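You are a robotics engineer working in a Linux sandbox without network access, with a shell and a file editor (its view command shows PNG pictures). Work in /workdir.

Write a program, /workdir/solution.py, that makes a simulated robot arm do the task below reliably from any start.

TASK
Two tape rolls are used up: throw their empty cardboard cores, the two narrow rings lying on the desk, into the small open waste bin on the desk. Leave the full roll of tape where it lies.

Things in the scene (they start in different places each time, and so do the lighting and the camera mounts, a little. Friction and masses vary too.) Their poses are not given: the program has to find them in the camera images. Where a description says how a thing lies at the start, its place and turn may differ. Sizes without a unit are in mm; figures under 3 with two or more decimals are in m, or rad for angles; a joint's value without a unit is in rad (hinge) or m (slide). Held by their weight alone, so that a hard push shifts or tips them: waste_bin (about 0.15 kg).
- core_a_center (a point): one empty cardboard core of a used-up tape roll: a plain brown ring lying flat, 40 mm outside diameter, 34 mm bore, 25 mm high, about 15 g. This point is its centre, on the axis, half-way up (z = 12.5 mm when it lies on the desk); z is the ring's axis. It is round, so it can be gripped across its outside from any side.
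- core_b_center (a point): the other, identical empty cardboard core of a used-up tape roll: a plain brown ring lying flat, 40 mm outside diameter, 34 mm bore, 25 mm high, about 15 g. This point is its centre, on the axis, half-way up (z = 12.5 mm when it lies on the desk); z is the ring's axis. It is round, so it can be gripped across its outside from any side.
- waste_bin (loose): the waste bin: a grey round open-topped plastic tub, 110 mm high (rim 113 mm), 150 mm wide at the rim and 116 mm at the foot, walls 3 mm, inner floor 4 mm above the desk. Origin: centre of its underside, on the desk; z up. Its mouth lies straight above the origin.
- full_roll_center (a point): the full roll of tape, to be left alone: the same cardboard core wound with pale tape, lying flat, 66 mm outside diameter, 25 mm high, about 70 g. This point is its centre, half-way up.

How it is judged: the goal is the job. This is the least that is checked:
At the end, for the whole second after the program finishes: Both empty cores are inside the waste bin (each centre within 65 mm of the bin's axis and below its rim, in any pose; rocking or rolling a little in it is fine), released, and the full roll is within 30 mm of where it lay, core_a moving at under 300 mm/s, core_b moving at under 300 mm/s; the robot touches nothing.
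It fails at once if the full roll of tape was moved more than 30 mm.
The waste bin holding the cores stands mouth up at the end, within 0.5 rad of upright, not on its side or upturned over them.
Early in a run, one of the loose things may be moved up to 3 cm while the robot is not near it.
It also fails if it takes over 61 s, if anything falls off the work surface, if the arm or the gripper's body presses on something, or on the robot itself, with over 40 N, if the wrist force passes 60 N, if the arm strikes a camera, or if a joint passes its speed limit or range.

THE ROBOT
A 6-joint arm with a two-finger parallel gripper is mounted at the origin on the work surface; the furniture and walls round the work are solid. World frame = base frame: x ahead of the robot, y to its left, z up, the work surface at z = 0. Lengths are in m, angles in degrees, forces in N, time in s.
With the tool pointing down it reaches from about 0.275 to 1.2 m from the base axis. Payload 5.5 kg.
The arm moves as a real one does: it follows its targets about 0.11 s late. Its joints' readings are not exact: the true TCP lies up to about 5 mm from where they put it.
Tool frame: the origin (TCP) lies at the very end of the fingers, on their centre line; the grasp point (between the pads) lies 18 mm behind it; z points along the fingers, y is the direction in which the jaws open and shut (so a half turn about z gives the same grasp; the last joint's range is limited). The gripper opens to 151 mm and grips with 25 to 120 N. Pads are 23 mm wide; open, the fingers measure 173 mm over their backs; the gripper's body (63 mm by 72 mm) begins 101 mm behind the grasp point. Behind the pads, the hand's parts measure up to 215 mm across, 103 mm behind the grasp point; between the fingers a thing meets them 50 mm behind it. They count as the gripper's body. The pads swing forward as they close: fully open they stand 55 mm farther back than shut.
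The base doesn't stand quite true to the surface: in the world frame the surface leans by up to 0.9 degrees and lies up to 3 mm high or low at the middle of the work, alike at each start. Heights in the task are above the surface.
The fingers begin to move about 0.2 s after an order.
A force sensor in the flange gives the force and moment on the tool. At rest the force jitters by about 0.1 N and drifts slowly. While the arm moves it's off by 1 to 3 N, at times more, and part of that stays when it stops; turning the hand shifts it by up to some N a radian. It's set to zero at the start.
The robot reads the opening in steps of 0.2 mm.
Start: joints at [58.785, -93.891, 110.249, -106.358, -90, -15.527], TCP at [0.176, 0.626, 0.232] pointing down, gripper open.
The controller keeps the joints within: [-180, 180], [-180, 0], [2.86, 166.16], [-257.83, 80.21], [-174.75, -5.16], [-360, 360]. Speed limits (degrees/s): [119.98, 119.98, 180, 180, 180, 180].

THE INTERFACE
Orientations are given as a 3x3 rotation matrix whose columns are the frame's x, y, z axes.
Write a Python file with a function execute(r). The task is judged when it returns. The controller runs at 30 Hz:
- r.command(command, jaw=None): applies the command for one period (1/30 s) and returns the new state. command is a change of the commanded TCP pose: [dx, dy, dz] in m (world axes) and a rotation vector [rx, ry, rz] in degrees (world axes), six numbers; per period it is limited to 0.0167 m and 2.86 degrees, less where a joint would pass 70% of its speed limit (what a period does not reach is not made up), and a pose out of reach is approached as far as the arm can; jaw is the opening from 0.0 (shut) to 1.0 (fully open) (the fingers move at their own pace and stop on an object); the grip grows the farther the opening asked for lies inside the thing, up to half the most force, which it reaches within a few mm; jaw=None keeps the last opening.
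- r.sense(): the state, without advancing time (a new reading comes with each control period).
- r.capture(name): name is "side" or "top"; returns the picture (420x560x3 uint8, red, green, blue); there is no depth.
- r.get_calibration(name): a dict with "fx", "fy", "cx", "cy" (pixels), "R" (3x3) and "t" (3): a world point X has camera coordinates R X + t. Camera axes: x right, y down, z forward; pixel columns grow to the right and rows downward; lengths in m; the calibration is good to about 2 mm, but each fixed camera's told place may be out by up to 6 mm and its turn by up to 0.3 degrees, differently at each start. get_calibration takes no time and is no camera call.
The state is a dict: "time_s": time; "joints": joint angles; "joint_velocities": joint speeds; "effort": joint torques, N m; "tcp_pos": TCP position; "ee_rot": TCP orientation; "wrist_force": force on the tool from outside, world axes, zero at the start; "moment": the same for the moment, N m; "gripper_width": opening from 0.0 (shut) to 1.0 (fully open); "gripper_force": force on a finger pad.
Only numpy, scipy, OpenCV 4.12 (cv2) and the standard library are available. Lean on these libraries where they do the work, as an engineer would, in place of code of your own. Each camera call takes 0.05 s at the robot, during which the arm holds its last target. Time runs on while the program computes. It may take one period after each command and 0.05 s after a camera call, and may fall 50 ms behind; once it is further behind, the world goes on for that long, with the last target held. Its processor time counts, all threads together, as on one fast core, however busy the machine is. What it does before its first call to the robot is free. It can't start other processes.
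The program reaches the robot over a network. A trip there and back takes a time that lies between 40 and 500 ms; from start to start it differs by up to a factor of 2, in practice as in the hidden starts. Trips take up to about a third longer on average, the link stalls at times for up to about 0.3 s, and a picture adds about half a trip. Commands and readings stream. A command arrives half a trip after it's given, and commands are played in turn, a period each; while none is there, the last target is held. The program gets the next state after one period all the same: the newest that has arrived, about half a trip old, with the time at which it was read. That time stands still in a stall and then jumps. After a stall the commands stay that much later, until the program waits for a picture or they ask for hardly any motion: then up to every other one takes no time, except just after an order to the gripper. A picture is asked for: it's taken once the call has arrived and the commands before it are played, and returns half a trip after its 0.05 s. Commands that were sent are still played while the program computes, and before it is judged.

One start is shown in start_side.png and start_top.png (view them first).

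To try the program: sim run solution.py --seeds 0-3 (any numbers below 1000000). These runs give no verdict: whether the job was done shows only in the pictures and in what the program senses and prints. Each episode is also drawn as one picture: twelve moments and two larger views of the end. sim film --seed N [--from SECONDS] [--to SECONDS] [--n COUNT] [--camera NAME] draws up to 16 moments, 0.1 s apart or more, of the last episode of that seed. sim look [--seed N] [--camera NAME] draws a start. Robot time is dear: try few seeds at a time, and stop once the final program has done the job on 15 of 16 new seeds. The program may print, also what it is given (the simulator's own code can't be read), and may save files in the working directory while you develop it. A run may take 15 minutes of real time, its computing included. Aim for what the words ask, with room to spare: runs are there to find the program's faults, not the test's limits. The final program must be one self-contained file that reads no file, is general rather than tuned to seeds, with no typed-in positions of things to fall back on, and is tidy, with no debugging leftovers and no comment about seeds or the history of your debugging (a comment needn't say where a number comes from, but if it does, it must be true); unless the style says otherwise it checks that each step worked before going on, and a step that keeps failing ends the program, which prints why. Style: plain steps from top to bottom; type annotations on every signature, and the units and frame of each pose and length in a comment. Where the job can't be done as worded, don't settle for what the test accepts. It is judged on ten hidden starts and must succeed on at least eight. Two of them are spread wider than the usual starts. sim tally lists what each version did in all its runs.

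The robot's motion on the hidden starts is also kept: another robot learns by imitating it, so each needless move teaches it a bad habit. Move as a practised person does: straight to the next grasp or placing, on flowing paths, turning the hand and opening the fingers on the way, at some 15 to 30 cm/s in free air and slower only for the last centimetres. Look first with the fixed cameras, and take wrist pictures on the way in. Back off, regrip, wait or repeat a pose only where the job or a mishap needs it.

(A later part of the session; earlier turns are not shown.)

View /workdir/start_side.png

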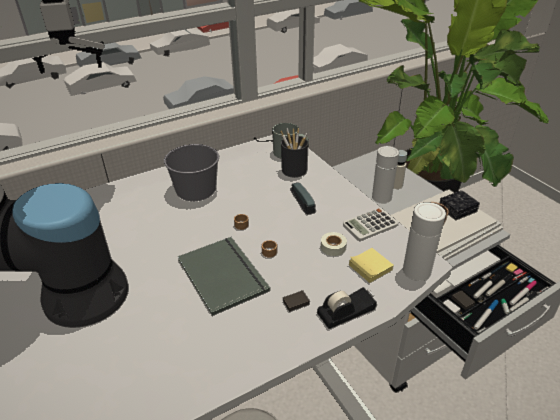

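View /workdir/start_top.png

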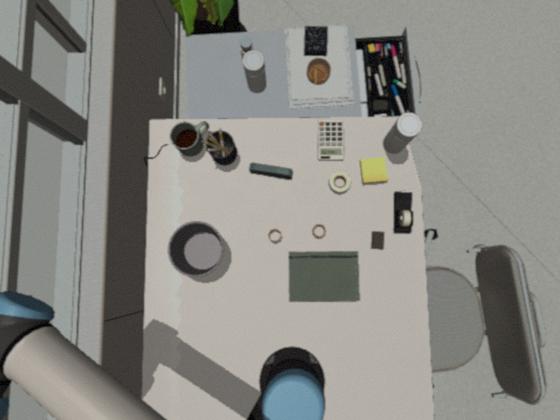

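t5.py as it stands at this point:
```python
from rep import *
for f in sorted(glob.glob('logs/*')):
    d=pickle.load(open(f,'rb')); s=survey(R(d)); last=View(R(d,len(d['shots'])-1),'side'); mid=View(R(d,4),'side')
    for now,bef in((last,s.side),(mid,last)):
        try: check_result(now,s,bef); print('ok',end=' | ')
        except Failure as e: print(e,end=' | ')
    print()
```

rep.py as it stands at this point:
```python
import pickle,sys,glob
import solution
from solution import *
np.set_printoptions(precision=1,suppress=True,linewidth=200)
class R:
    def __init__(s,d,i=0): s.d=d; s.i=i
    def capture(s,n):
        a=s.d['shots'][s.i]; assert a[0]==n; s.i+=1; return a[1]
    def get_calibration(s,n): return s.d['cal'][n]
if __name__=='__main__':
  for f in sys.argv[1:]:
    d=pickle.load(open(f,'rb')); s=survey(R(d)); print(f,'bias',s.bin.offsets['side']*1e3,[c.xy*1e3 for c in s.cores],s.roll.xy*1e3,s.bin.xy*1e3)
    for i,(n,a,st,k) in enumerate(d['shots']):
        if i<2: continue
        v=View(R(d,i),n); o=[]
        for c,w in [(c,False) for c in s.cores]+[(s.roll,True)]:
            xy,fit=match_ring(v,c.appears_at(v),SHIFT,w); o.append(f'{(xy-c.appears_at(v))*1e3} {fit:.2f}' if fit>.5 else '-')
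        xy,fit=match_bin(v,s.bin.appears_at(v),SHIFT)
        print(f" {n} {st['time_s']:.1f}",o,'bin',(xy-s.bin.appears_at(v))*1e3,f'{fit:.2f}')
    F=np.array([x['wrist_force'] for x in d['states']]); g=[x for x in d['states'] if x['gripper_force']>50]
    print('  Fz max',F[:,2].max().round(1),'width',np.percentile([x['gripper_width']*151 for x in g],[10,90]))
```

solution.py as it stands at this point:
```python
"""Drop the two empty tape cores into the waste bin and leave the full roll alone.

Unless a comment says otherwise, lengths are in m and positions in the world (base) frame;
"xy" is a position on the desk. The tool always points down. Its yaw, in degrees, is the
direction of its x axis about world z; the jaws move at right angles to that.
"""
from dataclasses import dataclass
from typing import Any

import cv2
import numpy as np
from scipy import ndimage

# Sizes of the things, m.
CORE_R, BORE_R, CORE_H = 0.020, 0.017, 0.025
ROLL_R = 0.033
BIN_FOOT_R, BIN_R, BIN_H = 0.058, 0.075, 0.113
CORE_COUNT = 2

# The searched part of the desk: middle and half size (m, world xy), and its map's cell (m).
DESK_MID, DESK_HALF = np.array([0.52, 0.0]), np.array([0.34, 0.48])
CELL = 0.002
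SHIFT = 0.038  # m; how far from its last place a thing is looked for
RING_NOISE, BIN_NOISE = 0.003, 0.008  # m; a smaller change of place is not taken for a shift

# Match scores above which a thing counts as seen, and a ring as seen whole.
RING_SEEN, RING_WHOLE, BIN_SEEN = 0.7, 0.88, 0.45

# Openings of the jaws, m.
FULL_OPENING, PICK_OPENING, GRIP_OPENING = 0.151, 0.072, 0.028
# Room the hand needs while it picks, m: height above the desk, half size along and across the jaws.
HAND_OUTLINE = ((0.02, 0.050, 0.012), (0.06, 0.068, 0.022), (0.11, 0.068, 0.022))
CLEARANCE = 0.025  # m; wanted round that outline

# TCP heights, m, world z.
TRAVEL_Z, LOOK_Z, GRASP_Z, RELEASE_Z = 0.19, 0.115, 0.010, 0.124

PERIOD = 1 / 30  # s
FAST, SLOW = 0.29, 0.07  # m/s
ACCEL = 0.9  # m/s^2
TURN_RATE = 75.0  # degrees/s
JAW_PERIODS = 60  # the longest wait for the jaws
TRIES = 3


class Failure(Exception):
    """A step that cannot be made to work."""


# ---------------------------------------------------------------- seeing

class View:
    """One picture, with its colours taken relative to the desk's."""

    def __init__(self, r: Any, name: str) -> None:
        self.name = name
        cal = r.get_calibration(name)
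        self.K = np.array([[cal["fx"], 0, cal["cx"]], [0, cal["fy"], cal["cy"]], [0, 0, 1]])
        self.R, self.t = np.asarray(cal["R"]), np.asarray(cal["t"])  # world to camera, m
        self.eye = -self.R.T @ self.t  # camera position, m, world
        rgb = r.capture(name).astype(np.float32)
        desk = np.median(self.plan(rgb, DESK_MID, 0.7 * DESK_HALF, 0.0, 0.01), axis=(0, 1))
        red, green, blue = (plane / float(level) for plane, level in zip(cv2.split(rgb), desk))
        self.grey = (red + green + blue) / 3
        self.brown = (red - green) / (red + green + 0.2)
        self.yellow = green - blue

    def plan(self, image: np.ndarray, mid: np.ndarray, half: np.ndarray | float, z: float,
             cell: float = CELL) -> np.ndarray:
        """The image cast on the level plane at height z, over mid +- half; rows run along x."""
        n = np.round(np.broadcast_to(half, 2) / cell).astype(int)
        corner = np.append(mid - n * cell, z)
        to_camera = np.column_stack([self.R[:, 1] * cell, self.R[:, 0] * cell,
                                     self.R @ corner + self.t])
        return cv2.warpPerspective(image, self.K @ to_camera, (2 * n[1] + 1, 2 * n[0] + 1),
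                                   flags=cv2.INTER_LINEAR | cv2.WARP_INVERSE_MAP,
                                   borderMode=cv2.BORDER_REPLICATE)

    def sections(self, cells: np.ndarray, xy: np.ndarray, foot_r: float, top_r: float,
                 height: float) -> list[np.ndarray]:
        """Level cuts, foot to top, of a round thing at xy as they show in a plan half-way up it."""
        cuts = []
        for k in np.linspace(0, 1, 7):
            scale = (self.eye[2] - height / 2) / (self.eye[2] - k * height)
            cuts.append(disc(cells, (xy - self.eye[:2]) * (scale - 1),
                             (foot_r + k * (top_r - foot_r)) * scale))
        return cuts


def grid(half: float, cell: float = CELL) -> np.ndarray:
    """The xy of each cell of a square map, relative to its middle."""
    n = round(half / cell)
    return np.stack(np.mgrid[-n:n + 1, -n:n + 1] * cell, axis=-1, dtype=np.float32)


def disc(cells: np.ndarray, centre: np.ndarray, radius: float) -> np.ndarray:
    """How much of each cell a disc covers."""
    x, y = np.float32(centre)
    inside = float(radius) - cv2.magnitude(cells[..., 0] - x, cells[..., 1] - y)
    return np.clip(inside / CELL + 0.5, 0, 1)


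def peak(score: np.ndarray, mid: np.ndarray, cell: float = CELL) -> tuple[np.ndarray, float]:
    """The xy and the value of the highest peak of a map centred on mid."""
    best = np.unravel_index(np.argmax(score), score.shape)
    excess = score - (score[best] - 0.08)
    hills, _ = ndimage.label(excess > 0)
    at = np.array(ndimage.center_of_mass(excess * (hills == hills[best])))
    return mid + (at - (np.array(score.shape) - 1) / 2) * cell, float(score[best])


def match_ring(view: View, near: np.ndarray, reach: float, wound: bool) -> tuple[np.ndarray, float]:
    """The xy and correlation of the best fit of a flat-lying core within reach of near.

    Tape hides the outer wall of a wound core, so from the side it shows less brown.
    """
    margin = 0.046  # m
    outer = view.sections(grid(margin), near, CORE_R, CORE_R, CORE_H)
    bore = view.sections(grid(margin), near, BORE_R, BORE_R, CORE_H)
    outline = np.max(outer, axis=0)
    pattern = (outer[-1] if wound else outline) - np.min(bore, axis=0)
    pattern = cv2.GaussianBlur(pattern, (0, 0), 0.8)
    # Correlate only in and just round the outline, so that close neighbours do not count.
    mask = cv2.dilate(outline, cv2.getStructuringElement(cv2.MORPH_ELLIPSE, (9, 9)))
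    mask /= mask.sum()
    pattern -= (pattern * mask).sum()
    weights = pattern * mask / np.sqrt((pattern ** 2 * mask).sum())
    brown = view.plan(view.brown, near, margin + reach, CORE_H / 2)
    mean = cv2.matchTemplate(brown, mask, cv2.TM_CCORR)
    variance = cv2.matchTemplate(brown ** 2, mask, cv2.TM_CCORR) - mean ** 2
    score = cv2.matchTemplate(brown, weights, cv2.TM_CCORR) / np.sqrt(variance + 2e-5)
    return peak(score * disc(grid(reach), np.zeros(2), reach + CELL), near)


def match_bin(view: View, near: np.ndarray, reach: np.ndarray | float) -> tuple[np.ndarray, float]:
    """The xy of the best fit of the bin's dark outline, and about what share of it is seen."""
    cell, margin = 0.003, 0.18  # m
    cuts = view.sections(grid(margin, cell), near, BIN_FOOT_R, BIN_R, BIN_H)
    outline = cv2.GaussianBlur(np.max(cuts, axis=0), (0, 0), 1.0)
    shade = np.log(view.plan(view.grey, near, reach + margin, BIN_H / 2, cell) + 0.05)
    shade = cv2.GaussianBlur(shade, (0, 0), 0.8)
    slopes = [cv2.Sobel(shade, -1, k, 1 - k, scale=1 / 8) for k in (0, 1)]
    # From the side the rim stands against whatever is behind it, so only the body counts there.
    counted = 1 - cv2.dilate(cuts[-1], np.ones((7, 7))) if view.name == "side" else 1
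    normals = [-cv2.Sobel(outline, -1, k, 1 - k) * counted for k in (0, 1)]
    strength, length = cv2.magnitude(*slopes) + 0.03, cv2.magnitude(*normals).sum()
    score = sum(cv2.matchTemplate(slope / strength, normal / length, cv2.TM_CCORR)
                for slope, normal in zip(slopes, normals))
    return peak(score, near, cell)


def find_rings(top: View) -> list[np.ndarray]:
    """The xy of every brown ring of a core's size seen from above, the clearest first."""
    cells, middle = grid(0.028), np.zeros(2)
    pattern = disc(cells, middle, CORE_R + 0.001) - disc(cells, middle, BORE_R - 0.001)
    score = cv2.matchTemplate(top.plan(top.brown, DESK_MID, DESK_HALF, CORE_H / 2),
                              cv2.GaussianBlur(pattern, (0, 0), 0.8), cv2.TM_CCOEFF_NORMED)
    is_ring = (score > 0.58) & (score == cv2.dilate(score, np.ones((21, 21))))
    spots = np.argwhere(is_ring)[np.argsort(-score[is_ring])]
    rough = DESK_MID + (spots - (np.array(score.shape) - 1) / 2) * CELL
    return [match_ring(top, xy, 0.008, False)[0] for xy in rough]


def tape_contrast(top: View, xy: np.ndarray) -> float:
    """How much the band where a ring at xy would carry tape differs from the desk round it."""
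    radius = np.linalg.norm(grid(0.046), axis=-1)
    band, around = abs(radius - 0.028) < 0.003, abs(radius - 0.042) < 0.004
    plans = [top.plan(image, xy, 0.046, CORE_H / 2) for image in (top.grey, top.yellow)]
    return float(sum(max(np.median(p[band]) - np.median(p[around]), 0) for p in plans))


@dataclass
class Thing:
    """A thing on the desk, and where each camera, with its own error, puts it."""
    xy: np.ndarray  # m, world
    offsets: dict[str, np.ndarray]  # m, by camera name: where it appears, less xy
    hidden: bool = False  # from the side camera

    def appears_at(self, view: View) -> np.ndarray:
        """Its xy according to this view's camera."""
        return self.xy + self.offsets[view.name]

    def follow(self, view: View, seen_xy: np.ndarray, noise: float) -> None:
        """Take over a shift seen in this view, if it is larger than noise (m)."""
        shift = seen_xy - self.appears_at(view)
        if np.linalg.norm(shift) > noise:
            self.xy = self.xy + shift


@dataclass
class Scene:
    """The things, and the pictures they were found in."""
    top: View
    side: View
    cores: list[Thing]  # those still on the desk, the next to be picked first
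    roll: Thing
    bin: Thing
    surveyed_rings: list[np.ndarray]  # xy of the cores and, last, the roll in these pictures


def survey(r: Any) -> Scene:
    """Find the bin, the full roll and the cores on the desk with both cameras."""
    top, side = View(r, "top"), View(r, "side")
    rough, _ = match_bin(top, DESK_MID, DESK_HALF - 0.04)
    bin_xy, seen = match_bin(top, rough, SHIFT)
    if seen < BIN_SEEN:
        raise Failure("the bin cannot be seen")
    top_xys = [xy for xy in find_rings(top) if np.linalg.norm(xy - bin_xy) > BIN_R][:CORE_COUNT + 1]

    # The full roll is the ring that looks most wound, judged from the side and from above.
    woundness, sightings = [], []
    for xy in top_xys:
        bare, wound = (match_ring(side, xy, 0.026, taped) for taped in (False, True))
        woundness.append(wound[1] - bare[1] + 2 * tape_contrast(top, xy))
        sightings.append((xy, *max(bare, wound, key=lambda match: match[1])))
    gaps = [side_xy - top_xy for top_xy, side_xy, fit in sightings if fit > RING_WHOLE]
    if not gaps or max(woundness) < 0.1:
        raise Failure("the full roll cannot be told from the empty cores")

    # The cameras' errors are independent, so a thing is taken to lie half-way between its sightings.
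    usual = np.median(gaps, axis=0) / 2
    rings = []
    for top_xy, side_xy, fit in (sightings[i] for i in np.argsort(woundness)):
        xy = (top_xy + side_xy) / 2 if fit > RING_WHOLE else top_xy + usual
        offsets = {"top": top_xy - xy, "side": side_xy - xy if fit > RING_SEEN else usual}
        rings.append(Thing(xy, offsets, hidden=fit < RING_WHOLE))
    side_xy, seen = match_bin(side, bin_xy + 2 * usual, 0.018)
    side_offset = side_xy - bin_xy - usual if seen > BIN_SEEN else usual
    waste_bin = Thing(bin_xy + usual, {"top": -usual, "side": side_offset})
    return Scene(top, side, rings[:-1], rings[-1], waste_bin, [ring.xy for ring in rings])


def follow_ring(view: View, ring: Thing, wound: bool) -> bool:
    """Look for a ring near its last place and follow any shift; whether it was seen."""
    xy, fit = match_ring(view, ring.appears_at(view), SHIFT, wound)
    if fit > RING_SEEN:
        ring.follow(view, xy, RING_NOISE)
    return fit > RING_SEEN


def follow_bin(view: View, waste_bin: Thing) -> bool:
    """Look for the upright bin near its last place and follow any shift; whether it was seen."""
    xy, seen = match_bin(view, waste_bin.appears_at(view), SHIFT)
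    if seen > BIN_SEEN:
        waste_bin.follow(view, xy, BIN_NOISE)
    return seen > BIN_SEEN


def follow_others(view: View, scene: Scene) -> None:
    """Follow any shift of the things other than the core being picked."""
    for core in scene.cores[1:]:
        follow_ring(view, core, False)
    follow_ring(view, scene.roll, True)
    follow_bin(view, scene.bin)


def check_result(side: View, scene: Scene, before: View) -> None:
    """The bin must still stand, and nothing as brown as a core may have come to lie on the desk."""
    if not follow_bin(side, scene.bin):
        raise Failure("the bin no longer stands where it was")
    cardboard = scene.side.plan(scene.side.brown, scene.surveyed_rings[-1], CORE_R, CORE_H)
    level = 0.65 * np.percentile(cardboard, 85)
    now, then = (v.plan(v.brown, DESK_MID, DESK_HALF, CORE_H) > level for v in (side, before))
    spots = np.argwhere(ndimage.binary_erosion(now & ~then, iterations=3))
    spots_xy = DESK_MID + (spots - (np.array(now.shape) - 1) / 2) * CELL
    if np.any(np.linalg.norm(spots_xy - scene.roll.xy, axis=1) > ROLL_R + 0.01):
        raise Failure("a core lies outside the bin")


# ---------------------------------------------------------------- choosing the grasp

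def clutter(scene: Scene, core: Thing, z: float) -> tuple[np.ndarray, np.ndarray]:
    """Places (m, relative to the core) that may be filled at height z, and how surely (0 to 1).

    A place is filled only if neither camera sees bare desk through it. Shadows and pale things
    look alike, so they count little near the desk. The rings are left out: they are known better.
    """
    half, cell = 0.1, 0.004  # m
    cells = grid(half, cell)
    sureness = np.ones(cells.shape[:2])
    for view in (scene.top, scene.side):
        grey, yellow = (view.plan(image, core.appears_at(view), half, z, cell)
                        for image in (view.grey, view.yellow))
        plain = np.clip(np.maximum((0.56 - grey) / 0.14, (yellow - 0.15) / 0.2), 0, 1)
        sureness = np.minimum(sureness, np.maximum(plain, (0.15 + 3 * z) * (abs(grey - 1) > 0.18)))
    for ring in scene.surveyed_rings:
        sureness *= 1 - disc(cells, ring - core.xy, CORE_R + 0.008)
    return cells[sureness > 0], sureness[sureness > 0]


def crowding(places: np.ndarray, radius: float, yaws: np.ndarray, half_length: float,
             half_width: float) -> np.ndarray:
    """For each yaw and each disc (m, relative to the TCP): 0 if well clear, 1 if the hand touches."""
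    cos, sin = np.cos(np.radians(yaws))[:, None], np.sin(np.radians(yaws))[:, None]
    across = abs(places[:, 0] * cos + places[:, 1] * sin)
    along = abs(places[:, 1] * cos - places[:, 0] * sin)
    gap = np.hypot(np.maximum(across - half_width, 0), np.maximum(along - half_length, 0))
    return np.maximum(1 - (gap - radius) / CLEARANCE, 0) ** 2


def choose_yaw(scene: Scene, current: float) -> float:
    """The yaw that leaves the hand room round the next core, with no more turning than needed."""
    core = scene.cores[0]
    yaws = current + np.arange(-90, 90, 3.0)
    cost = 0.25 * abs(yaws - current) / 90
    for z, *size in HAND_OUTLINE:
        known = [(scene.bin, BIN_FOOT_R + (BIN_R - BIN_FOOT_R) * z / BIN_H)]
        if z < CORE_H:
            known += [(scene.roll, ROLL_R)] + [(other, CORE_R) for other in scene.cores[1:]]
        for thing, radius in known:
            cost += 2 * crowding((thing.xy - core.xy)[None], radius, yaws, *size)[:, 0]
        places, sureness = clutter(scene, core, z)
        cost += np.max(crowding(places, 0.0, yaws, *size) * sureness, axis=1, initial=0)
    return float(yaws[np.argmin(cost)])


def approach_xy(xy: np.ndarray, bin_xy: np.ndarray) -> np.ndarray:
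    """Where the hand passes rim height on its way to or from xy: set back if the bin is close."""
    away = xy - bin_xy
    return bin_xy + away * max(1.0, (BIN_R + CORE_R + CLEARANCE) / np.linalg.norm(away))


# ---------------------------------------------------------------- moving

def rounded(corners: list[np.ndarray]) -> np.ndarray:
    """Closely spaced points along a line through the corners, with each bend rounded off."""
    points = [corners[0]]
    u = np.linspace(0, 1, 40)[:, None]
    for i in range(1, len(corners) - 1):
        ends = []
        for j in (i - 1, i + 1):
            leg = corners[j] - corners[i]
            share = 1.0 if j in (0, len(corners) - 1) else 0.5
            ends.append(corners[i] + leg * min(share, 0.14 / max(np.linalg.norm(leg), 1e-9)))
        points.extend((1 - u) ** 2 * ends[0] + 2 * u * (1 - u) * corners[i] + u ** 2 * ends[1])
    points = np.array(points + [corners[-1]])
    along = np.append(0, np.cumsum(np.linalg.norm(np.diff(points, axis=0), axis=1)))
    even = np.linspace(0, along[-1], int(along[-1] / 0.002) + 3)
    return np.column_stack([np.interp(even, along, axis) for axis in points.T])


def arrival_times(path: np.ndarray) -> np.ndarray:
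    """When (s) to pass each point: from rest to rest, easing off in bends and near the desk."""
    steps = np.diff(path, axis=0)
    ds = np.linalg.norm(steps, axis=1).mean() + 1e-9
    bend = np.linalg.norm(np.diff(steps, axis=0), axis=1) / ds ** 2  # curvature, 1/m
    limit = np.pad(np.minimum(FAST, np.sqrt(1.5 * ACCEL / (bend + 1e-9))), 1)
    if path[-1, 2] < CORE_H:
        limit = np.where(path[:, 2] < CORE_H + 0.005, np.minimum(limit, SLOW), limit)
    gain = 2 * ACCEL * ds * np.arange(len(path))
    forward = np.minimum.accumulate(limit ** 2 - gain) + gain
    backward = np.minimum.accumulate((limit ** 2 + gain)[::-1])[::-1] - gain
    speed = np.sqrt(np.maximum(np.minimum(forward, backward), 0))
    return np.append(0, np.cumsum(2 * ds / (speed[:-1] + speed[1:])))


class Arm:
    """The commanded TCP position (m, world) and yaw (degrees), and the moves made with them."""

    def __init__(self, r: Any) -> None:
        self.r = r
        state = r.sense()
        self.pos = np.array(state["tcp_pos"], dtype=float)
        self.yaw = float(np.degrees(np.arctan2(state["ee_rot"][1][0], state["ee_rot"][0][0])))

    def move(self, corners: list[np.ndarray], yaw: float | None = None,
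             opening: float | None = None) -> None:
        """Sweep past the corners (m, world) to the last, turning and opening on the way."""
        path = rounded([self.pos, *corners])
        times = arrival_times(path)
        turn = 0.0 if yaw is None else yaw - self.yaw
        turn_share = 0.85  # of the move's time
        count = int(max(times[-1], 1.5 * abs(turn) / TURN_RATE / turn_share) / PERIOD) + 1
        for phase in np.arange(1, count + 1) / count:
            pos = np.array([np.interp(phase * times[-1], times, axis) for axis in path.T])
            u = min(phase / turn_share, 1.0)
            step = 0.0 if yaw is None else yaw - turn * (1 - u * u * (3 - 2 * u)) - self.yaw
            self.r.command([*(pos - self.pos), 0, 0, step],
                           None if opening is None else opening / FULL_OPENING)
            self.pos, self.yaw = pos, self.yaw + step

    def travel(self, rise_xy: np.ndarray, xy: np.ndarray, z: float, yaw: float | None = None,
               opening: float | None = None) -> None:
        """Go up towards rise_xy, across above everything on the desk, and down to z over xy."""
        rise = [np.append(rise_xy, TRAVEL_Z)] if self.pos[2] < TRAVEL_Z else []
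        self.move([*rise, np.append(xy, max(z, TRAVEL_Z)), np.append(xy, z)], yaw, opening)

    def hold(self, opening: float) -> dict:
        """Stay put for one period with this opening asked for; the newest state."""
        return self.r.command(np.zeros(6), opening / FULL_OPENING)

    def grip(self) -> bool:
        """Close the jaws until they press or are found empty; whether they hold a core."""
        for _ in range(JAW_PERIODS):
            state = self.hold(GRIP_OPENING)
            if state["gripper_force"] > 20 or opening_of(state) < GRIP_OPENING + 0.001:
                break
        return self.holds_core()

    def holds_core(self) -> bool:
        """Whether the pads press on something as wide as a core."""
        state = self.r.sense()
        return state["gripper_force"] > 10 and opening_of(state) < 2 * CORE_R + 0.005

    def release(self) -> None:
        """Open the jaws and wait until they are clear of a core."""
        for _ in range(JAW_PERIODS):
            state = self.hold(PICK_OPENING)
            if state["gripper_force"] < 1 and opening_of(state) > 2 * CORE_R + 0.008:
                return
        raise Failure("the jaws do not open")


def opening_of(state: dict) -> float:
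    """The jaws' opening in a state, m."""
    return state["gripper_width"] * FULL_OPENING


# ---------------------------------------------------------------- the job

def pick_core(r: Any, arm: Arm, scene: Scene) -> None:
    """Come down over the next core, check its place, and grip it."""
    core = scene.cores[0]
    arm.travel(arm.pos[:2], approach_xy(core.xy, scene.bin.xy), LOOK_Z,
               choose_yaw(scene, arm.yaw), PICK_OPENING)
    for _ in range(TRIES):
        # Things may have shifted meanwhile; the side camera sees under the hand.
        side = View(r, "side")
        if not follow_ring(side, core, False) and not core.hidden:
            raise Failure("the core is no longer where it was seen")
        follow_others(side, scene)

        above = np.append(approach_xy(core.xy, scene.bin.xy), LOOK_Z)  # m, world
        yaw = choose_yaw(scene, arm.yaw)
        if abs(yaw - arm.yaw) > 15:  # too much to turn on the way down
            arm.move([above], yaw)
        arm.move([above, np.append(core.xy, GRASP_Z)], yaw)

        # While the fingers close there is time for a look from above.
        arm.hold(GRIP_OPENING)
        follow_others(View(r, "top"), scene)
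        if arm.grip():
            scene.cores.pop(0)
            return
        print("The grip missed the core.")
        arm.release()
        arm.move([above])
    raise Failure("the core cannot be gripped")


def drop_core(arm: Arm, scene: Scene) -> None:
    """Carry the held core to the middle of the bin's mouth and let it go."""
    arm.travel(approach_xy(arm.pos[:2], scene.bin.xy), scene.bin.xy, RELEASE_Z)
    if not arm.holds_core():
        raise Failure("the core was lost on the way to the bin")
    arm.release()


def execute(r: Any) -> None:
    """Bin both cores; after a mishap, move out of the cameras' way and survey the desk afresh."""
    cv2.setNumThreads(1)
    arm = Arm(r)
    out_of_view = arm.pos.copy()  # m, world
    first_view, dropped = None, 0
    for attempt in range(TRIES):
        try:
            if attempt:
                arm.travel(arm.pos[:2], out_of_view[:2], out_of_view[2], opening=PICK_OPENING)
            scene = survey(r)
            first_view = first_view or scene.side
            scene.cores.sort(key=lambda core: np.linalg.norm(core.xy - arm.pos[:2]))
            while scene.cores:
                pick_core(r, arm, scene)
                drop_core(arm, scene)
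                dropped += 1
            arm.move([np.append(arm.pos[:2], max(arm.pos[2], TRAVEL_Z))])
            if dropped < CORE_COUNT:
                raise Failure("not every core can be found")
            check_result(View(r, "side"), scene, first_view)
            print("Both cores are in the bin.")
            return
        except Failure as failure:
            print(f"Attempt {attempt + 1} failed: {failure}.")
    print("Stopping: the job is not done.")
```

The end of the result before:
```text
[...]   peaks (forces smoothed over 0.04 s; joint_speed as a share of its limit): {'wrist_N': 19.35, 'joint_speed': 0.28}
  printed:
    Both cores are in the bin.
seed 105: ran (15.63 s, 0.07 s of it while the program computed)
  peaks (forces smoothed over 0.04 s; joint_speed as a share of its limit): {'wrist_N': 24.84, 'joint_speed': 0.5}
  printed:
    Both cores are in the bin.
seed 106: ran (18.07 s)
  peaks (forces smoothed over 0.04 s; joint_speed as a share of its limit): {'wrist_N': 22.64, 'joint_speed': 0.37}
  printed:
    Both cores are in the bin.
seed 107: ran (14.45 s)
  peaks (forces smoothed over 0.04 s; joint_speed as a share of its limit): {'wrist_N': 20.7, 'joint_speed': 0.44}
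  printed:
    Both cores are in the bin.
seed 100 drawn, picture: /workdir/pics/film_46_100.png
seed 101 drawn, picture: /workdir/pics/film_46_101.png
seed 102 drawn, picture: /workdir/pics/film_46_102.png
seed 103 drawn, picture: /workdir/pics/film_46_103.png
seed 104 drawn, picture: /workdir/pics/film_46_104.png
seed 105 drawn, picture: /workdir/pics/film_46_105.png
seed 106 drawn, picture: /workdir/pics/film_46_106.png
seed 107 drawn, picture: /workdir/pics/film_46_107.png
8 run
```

```bash
cd /workdir; cat > ends.py <<'E'
import sys,cv2,numpy as np
T=[]
for f in sys.argv[1:]:
    a=cv2.imread(f); st=cv2.resize(a[55:185,90:260],(340,260),interpolation=cv2.INTER_CUBIC); en=a[675+110:675+370,600+180:600+520]; tp=a[675+110:675+370,140:440]
    T.append(np.hstack([st,en,tp]))
cv2.imwrite('pics/a.png',np.vstack([np.hstack(T[i:i+2]) for i in range(0,len(T),2)]))
E
python3 ends.py pics/film_46_10?.png
```

View /workdir/pics/a.png

View /workdir/pics/film_46_103.png

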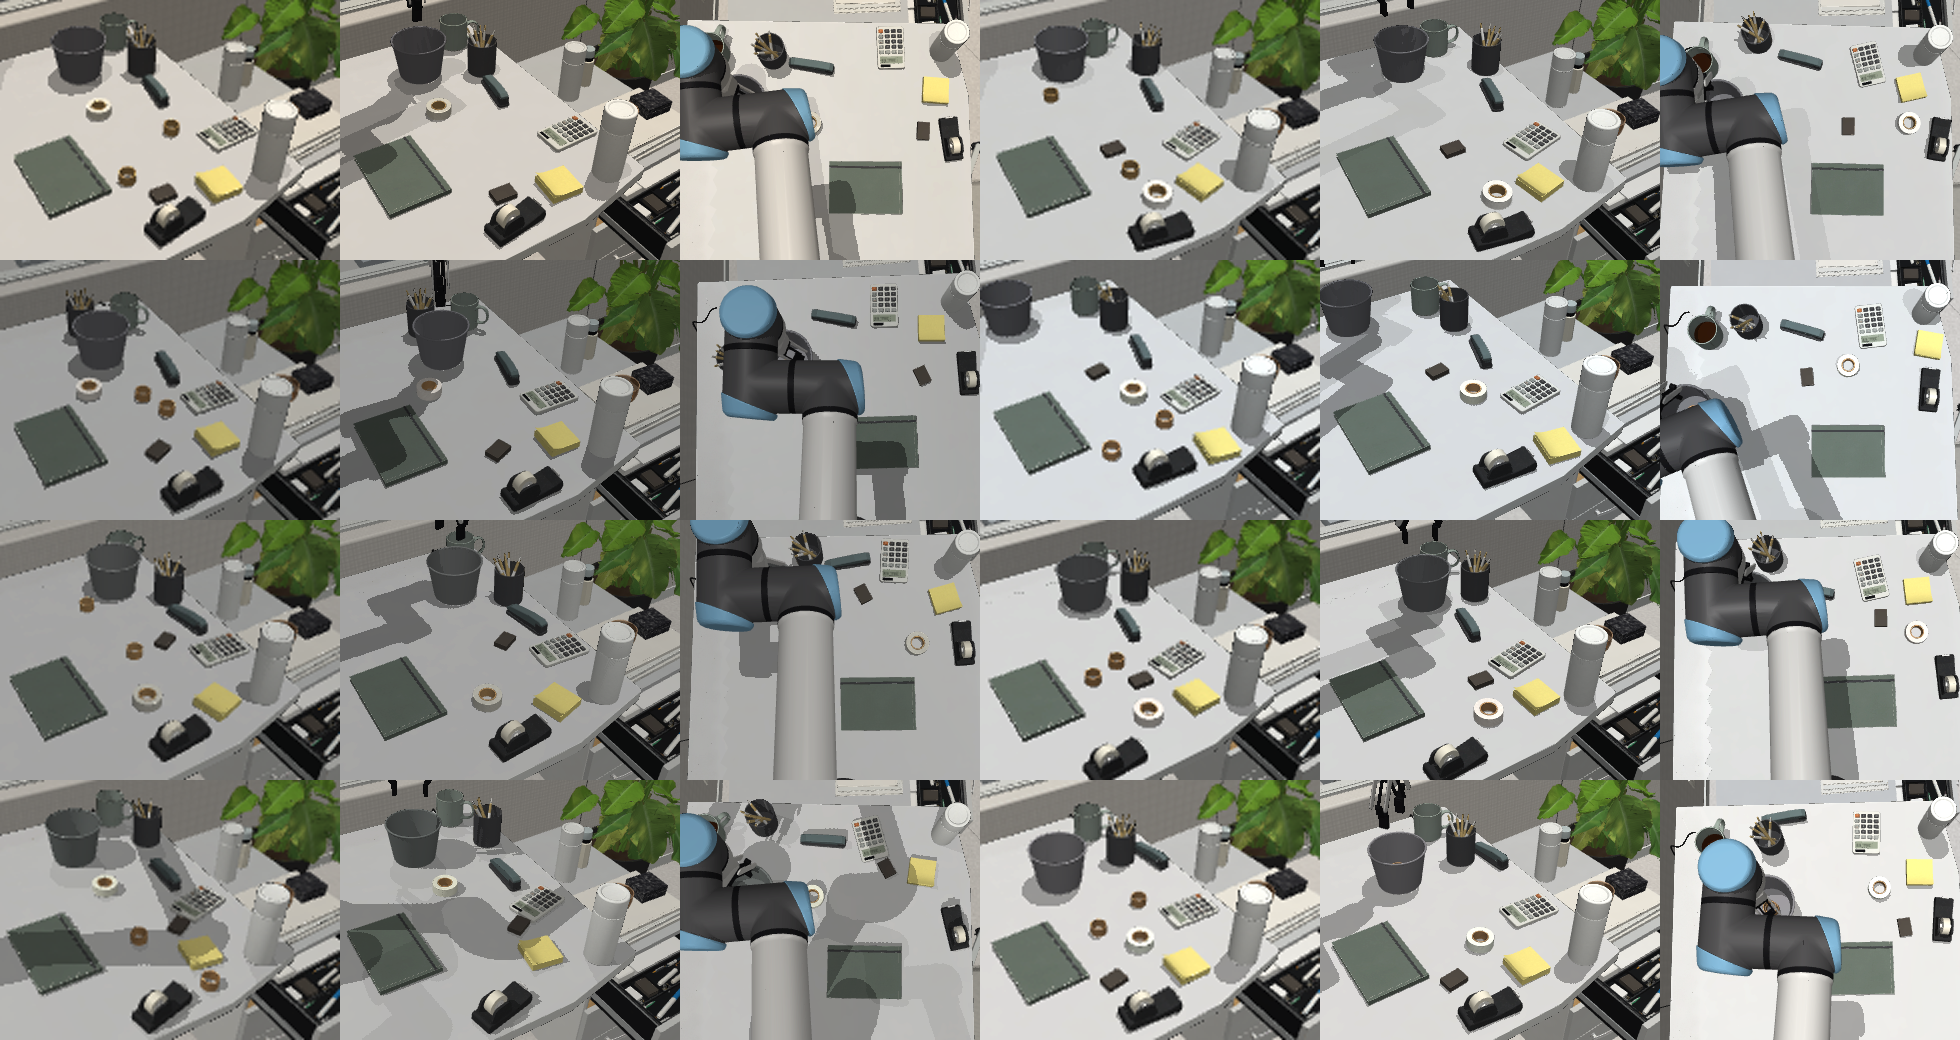

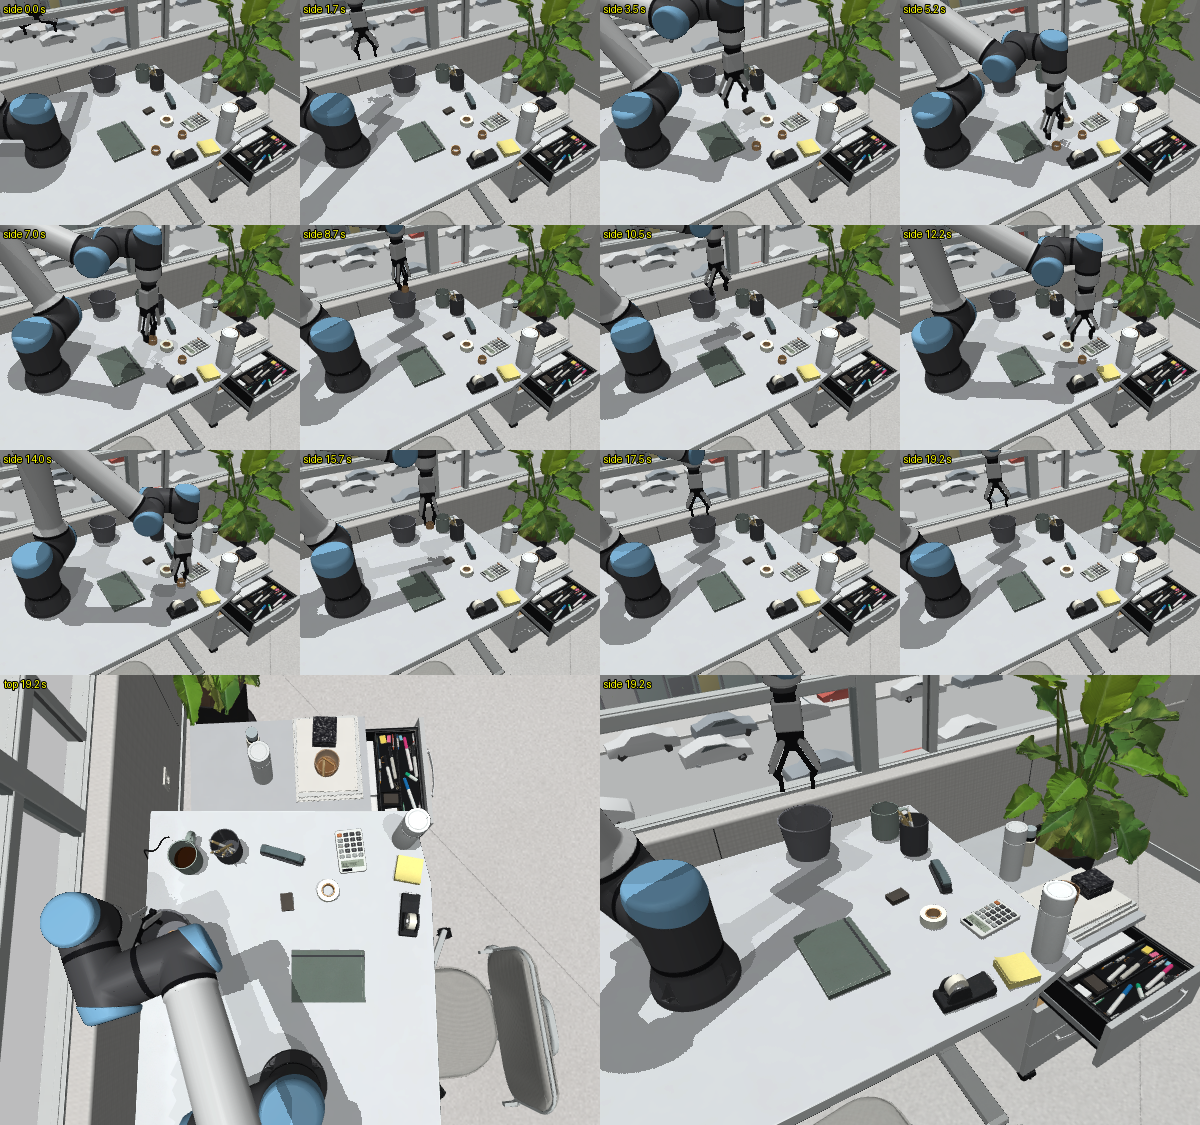

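```bash
cd /workdir; sim run solution.py --seeds 108-115 | grep -v drawn; python3 ends.py $(ls -t pics/film_*_10[89].png pics/film_*_11[0-5].png | sort); python3 - <<'E'
import pickle,glob,numpy as np,cv2
d=pickle.load(open(sorted(glob.glob('data/*'))[1],'rb'))
from solution import View
class R:
    def capture(s,n): return d[n][0]
    def get_calibration(s,n): return d[n+'_cal']
t,s=View(R(),'top'),View(R(),'side')
rows=[np.hstack([v.plan(d[v.name][0],np.array([.4,.52]),np.array([.06,.15]),z,.001) for v in(t,s)]) for z in(.06,.09,.12,.15,.18,.21)]
cv2.imwrite('pics/b.png',np.vstack(rows)[...,::-1])
E
sim tally | tail -20
```

View /workdir/pics/a.png

View /workdir/pics/b.png

```text
seed 108: ran (16.75 s, 0.07 s of it while the program computed)
  peaks (forces smoothed over 0.04 s; joint_speed as a share of its limit): {'wrist_N': 16.58, 'joint_speed': 0.32}
  printed:
    Both cores are in the bin.
seed 109: ran (21.34 s, 0.06 s of it while the program computed)
  peaks (forces smoothed over 0.04 s; joint_speed as a share of its limit): {'wrist_N': 17.38, 'joint_speed': 0.47}
  printed:
    Attempt 1 failed: the bin no longer stands where it was.
    Attempt 2 failed: the bin no longer stands where it was.
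    Attempt 3 failed: the bin no longer stands where it was.
    Stopping: the job is not done.
seed 110: ran (13.89 s, 0.08 s of it while the program computed)
  peaks (forces smoothed over 0.04 s; joint_speed as a share of its limit): {'wrist_N': 17.64, 'joint_speed': 0.34}
  printed:
    Both cores are in the bin.
seed 111: ran (17.22 s, 0.08 s of it while the program computed)
  peaks (forces smoothed over 0.04 s; joint_speed as a share of its limit): {'wrist_N': 14.64, 'joint_speed': 0.31}
  printed:
    Both cores are in the bin.
seed 112: ran (16.12 s)
  peaks (forces smoothed over 0.04 s; joint_speed as a share of its limit): {'wrist_N': 19.11, 'joint_speed': 0.35}
  printed:
    Both cores are in the bin.
seed 113: ran (15.9 s, 0.07 s of it while the program computed)
  peaks (forces smoothed over 0.04 s; joint_speed as a share of its limit): {'wrist_N': 22.5, 'joint_speed': 0.37}
  printed:
    Both cores are in the bin.
seed 114: ran (14.05 s)
  peaks (forces smoothed over 0.04 s; joint_speed as a share of its limit): {'wrist_N': 19.86, 'joint_speed': 0.3}
  printed:
    Both cores are in the bin.
seed 115: ran (13.47 s)
  peaks (forces smoothed over 0.04 s; joint_speed as a share of its limit): {'wrist_N': 19.94, 'joint_speed': 0.44}
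  printed:
    Both cores are in the bin.
8 run
version 1, grab.py: 2 runs, on seeds 0-1; peak wrist force 0 N, highest fall 0 mm
version 2, grab.py: 18 runs, on seeds 2-19; peak wrist force 0 N, highest fall 0 mm
version 3, probe.py: 1 runs, on seeds 0; peak wrist force 62 N, highest fall 0 mm
version 4, watch.py: 6 runs, on seeds 20-25; peak wrist force 0 N, highest fall 0 mm
version 5, dev.py: 2 runs, on seeds 2-3; peak wrist force 41 N, highest fall 95 mm
version 6, dev.py: 3 runs, on seeds 3-5; peak wrist force 21 N, highest fall 84 mm
version 7, dev.py: 5 runs, on seeds 3,6-9; peak wrist force 25 N, highest fall 88 mm
version 8, miss.py: 1 runs, on seeds 10; peak wrist force 20 N, highest fall 90 mm
version 9, solution.py as it stands: 16 runs, on seeds 100-115; peak wrist force 25 N, highest fall 93 mm
```

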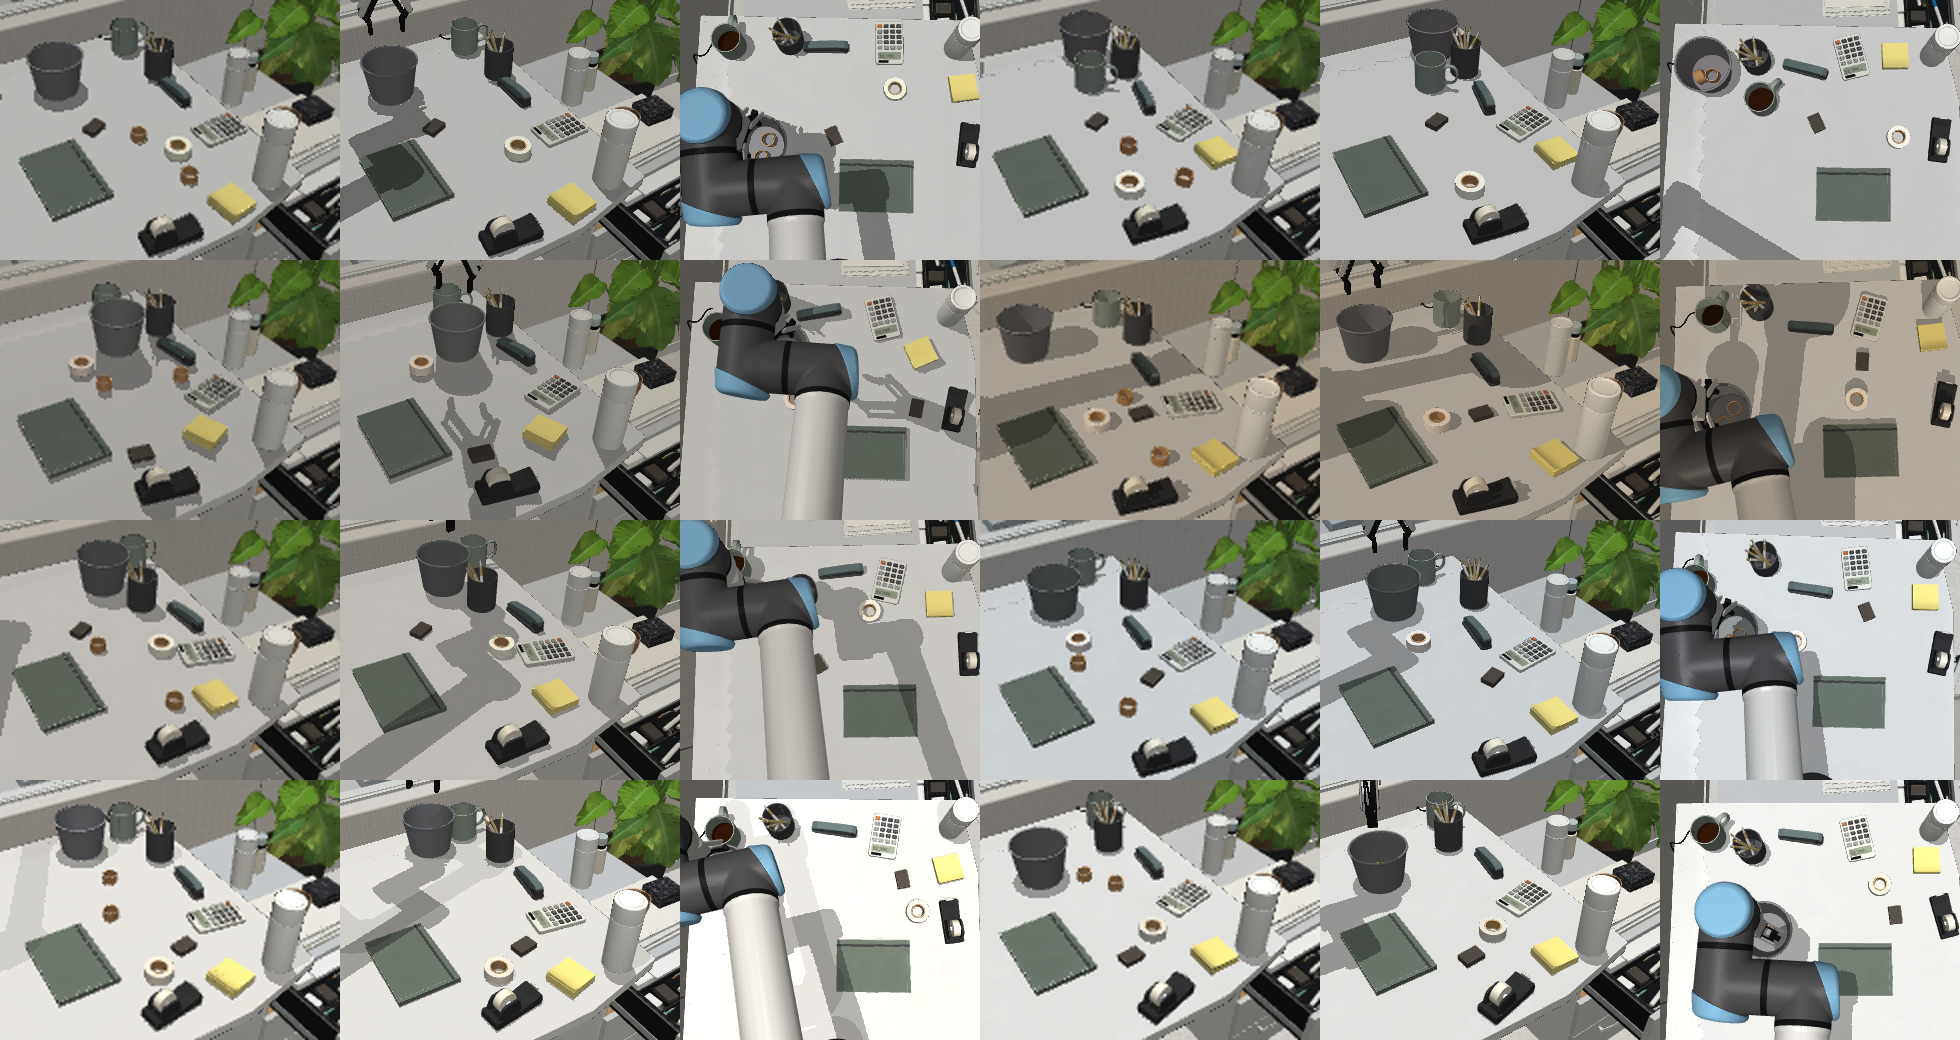

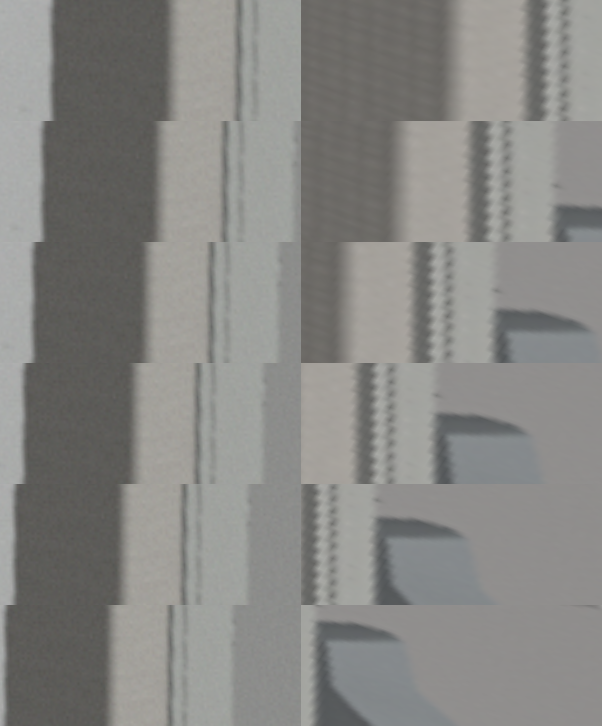

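```bash
cd /workdir; python3 - <<'E'
s=open('solution.py').read()
def rep(a,b):
    global s
    assert s.count(a)==1,a
    s=s.replace(a,b)
rep('''# Match scores above which a thing counts as seen, and a ring as seen whole.
RING_SEEN, RING_WHOLE, BIN_SEEN = 0.7, 0.88, 0.45''','''# Match scores above which a thing counts as seen, and as seen whole.
RING_SEEN, RING_WHOLE, BIN_SEEN, BIN_WHOLE = 0.7, 0.88, 0.45, 0.62''')
rep('hidden: bool = False  # from the side camera','hidden: bool  # from the side camera, at least in part')
rep('''    side_offset = side_xy - bin_xy - usual if seen > BIN_SEEN else usual
    waste_bin = Thing(bin_xy + usual, {"top": -usual, "side": side_offset})
''','''    offsets = {"top": -usual, "side": side_xy - bin_xy - usual}
    waste_bin = Thing(bin_xy + usual, offsets, hidden=seen < BIN_WHOLE)
''')
rep('''    follow_bin(view, scene.bin)

''','''    if view.name == "top" or not scene.bin.hidden:
        follow_bin(view, scene.bin)

''')
rep('''    if not follow_bin(side, scene.bin):
''','''    if scene.bin.hidden:
        print("The bin is partly hidden from the side, so its final stance is not checked.")
    elif not follow_bin(side, scene.bin):
''')
open('solution.py','w').write(s)
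E
python3 t5.py 2>&1 | tail -2; sim run solution.py --seeds 109 | grep -v drawn; sim run solution.py --seeds 200-207 | grep -v drawn; python3 ends.py pics/film_*_20[0-7].png
```

View /workdir/pics/a.png

```text
ok | a core lies outside the bin | 
seed 109: ran (20.8 s)
  peaks (forces smoothed over 0.04 s; joint_speed as a share of its limit): {'wrist_N': 17.35, 'joint_speed': 0.47}
  printed:
    Attempt 1 failed: the bin no longer stands where it was.
    The bin is partly hidden from the side, so its final stance is not checked.
    Both cores are in the bin.
1 run
seed 200: ran (15.15 s)
  peaks (forces smoothed over 0.04 s; joint_speed as a share of its limit): {'wrist_N': 17.72, 'joint_speed': 0.27}
  printed:
    Both cores are in the bin.
seed 201: ran (16.33 s)
  peaks (forces smoothed over 0.04 s; joint_speed as a share of its limit): {'wrist_N': 23.35, 'joint_speed': 0.35}
  printed:
    Both cores are in the bin.
seed 202: ran (16.82 s)
  peaks (forces smoothed over 0.04 s; joint_speed as a share of its limit): {'wrist_N': 17.89, 'joint_speed': 0.38}
  printed:
    Both cores are in the bin.
seed 203: ran (15.94 s, 0.05 s of it while the program computed)
  peaks (forces smoothed over 0.04 s; joint_speed as a share of its limit): {'wrist_N': 23.12, 'joint_speed': 0.38}
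  printed:
    Both cores are in the bin.
seed 204: ran (17.47 s)
  peaks (forces smoothed over 0.04 s; joint_speed as a share of its limit): {'wrist_N': 17.57, 'joint_speed': 0.34}
  printed:
    Both cores are in the bin.
seed 205: ran (15.92 s)
  peaks (forces smoothed over 0.04 s; joint_speed as a share of its limit): {'wrist_N': 19.89, 'joint_speed': 0.44}
  printed:
    Both cores are in the bin.
seed 206: ran (16.19 s)
  peaks (forces smoothed over 0.04 s; joint_speed as a share of its limit): {'wrist_N': 23.04, 'joint_speed': 0.45}
  printed:
    Both cores are in the bin.
seed 207: ran (15.02 s, 0.07 s of it while the program computed)
  peaks (forces smoothed over 0.04 s; joint_speed as a share of its limit): {'wrist_N': 17.35, 'joint_speed': 0.32}
  printed:
    Both cores are in the bin.
8 run
```

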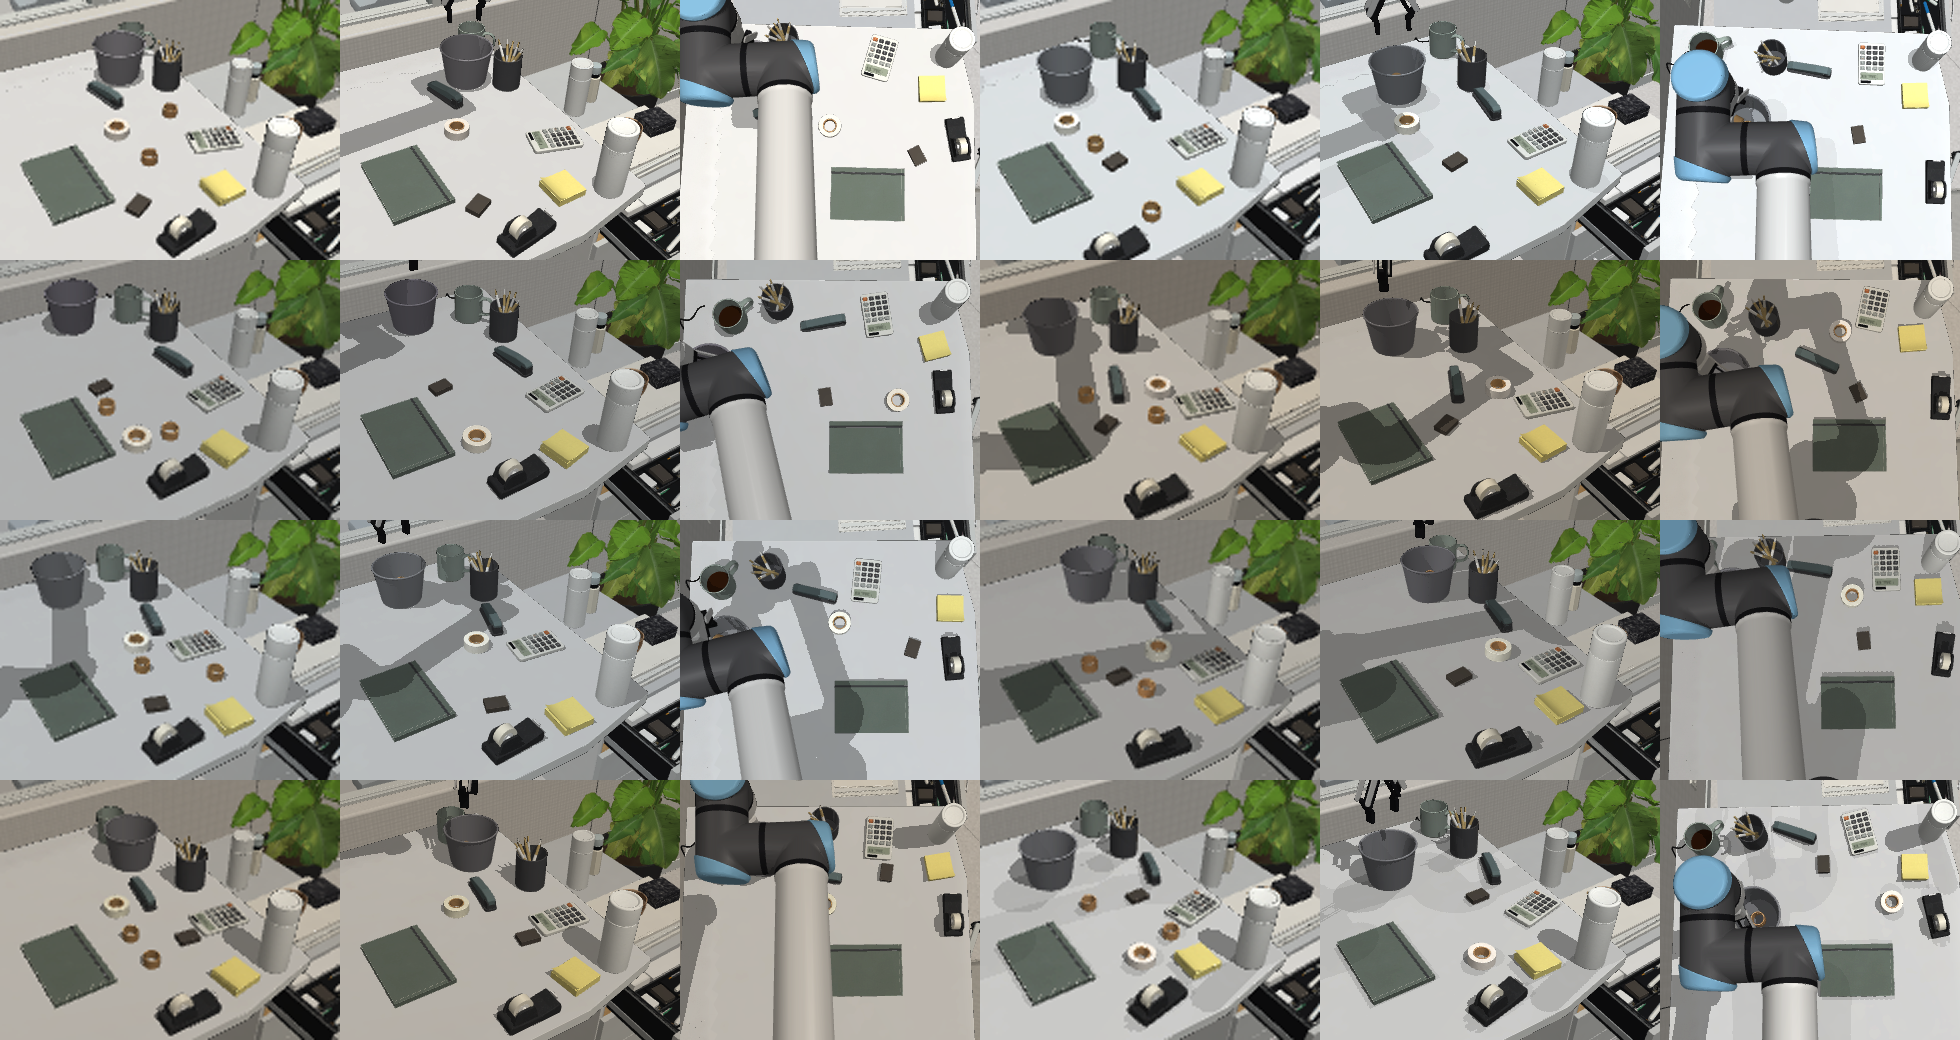

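```bash
cd /workdir; mv logs/* old; cat solution.py wrap.py > dev.py; sim run dev.py --seeds 109 | grep -v drawn; python3 rep.py logs/*; python3 - <<'E'
from rep import *
d=pickle.load(open(glob.glob('logs/*')[0],'rb')); s=survey(R(d)); print(match_bin(s.side,s.bin.appears_at(s.side),.018),s.bin)
T=[cv2.resize(a[90:200,200:340,::-1],None,fx=3,fy=3) for n,a,_,_ in d['shots'] if n=='side'][:4]
cv2.imwrite('pics/a.png',np.hstack(T))
E
```

View /workdir/pics/a.png

```text
seed 109: ran (20.8 s)
  peaks (forces smoothed over 0.04 s; joint_speed as a share of its limit): {'wrist_N': 17.35, 'joint_speed': 0.47}
  printed:
    Attempt 1 failed: the bin no longer stands where it was.
    The bin is partly hidden from the side, so its final stance is not checked.
    Both cores are in the bin.
    /workdir/logs/1799218632.501.pkl
1 run
logs/1799218632.501.pkl bias [7.  7.3] [array([ 588.6, -262.8]), array([ 526.9, -113.9])] [ 464.8 -230.4] [612.5 309.5]
 side 3.9 ['[-0.1 -0.2] 0.97', '[-0.4 -0.4] 0.97', '[ 0.  -0.4] 0.98'] bin [22.9 -2.1] 0.36
 top 4.9 ['[-0.4 -0.2] 0.95', '-', '[-0.5  0.6] 0.72'] bin [27.9  6.7] 0.78
 side 11.2 ['[-0.5 -0.5] 0.98', '-', '[ 0.1 -0.4] 0.98'] bin [23.7  0.5] 0.35
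 top 12.3 ['-', '-', '[-1.5  1.7] 0.67'] bin [28.   6.7] 0.78
 side 16.7 ['-', '-', '[ 0.  -0.3] 0.98'] bin [24.4  2.2] 0.34
 top 19.2 ['-', '-', '[-0.5  1. ] 0.91'] bin [27.9  6.7] 0.78
 side 19.3 ['-', '-', '[ 0.  -0.3] 0.98'] bin [23.6  0.6] 0.35
 side 19.5 ['-', '-', '[ 0.  -0.3] 0.98'] bin [23.6  0.4] 0.35
  Fz max 30.7 width [34.5 34.5]
(array([0.6, 0.3]), 0.6425226926803589) Thing(xy=array([0.6, 0.3]), offsets={'top': array([-0., -0.]), 'side': array([0., 0.])}, hidden=False)
```

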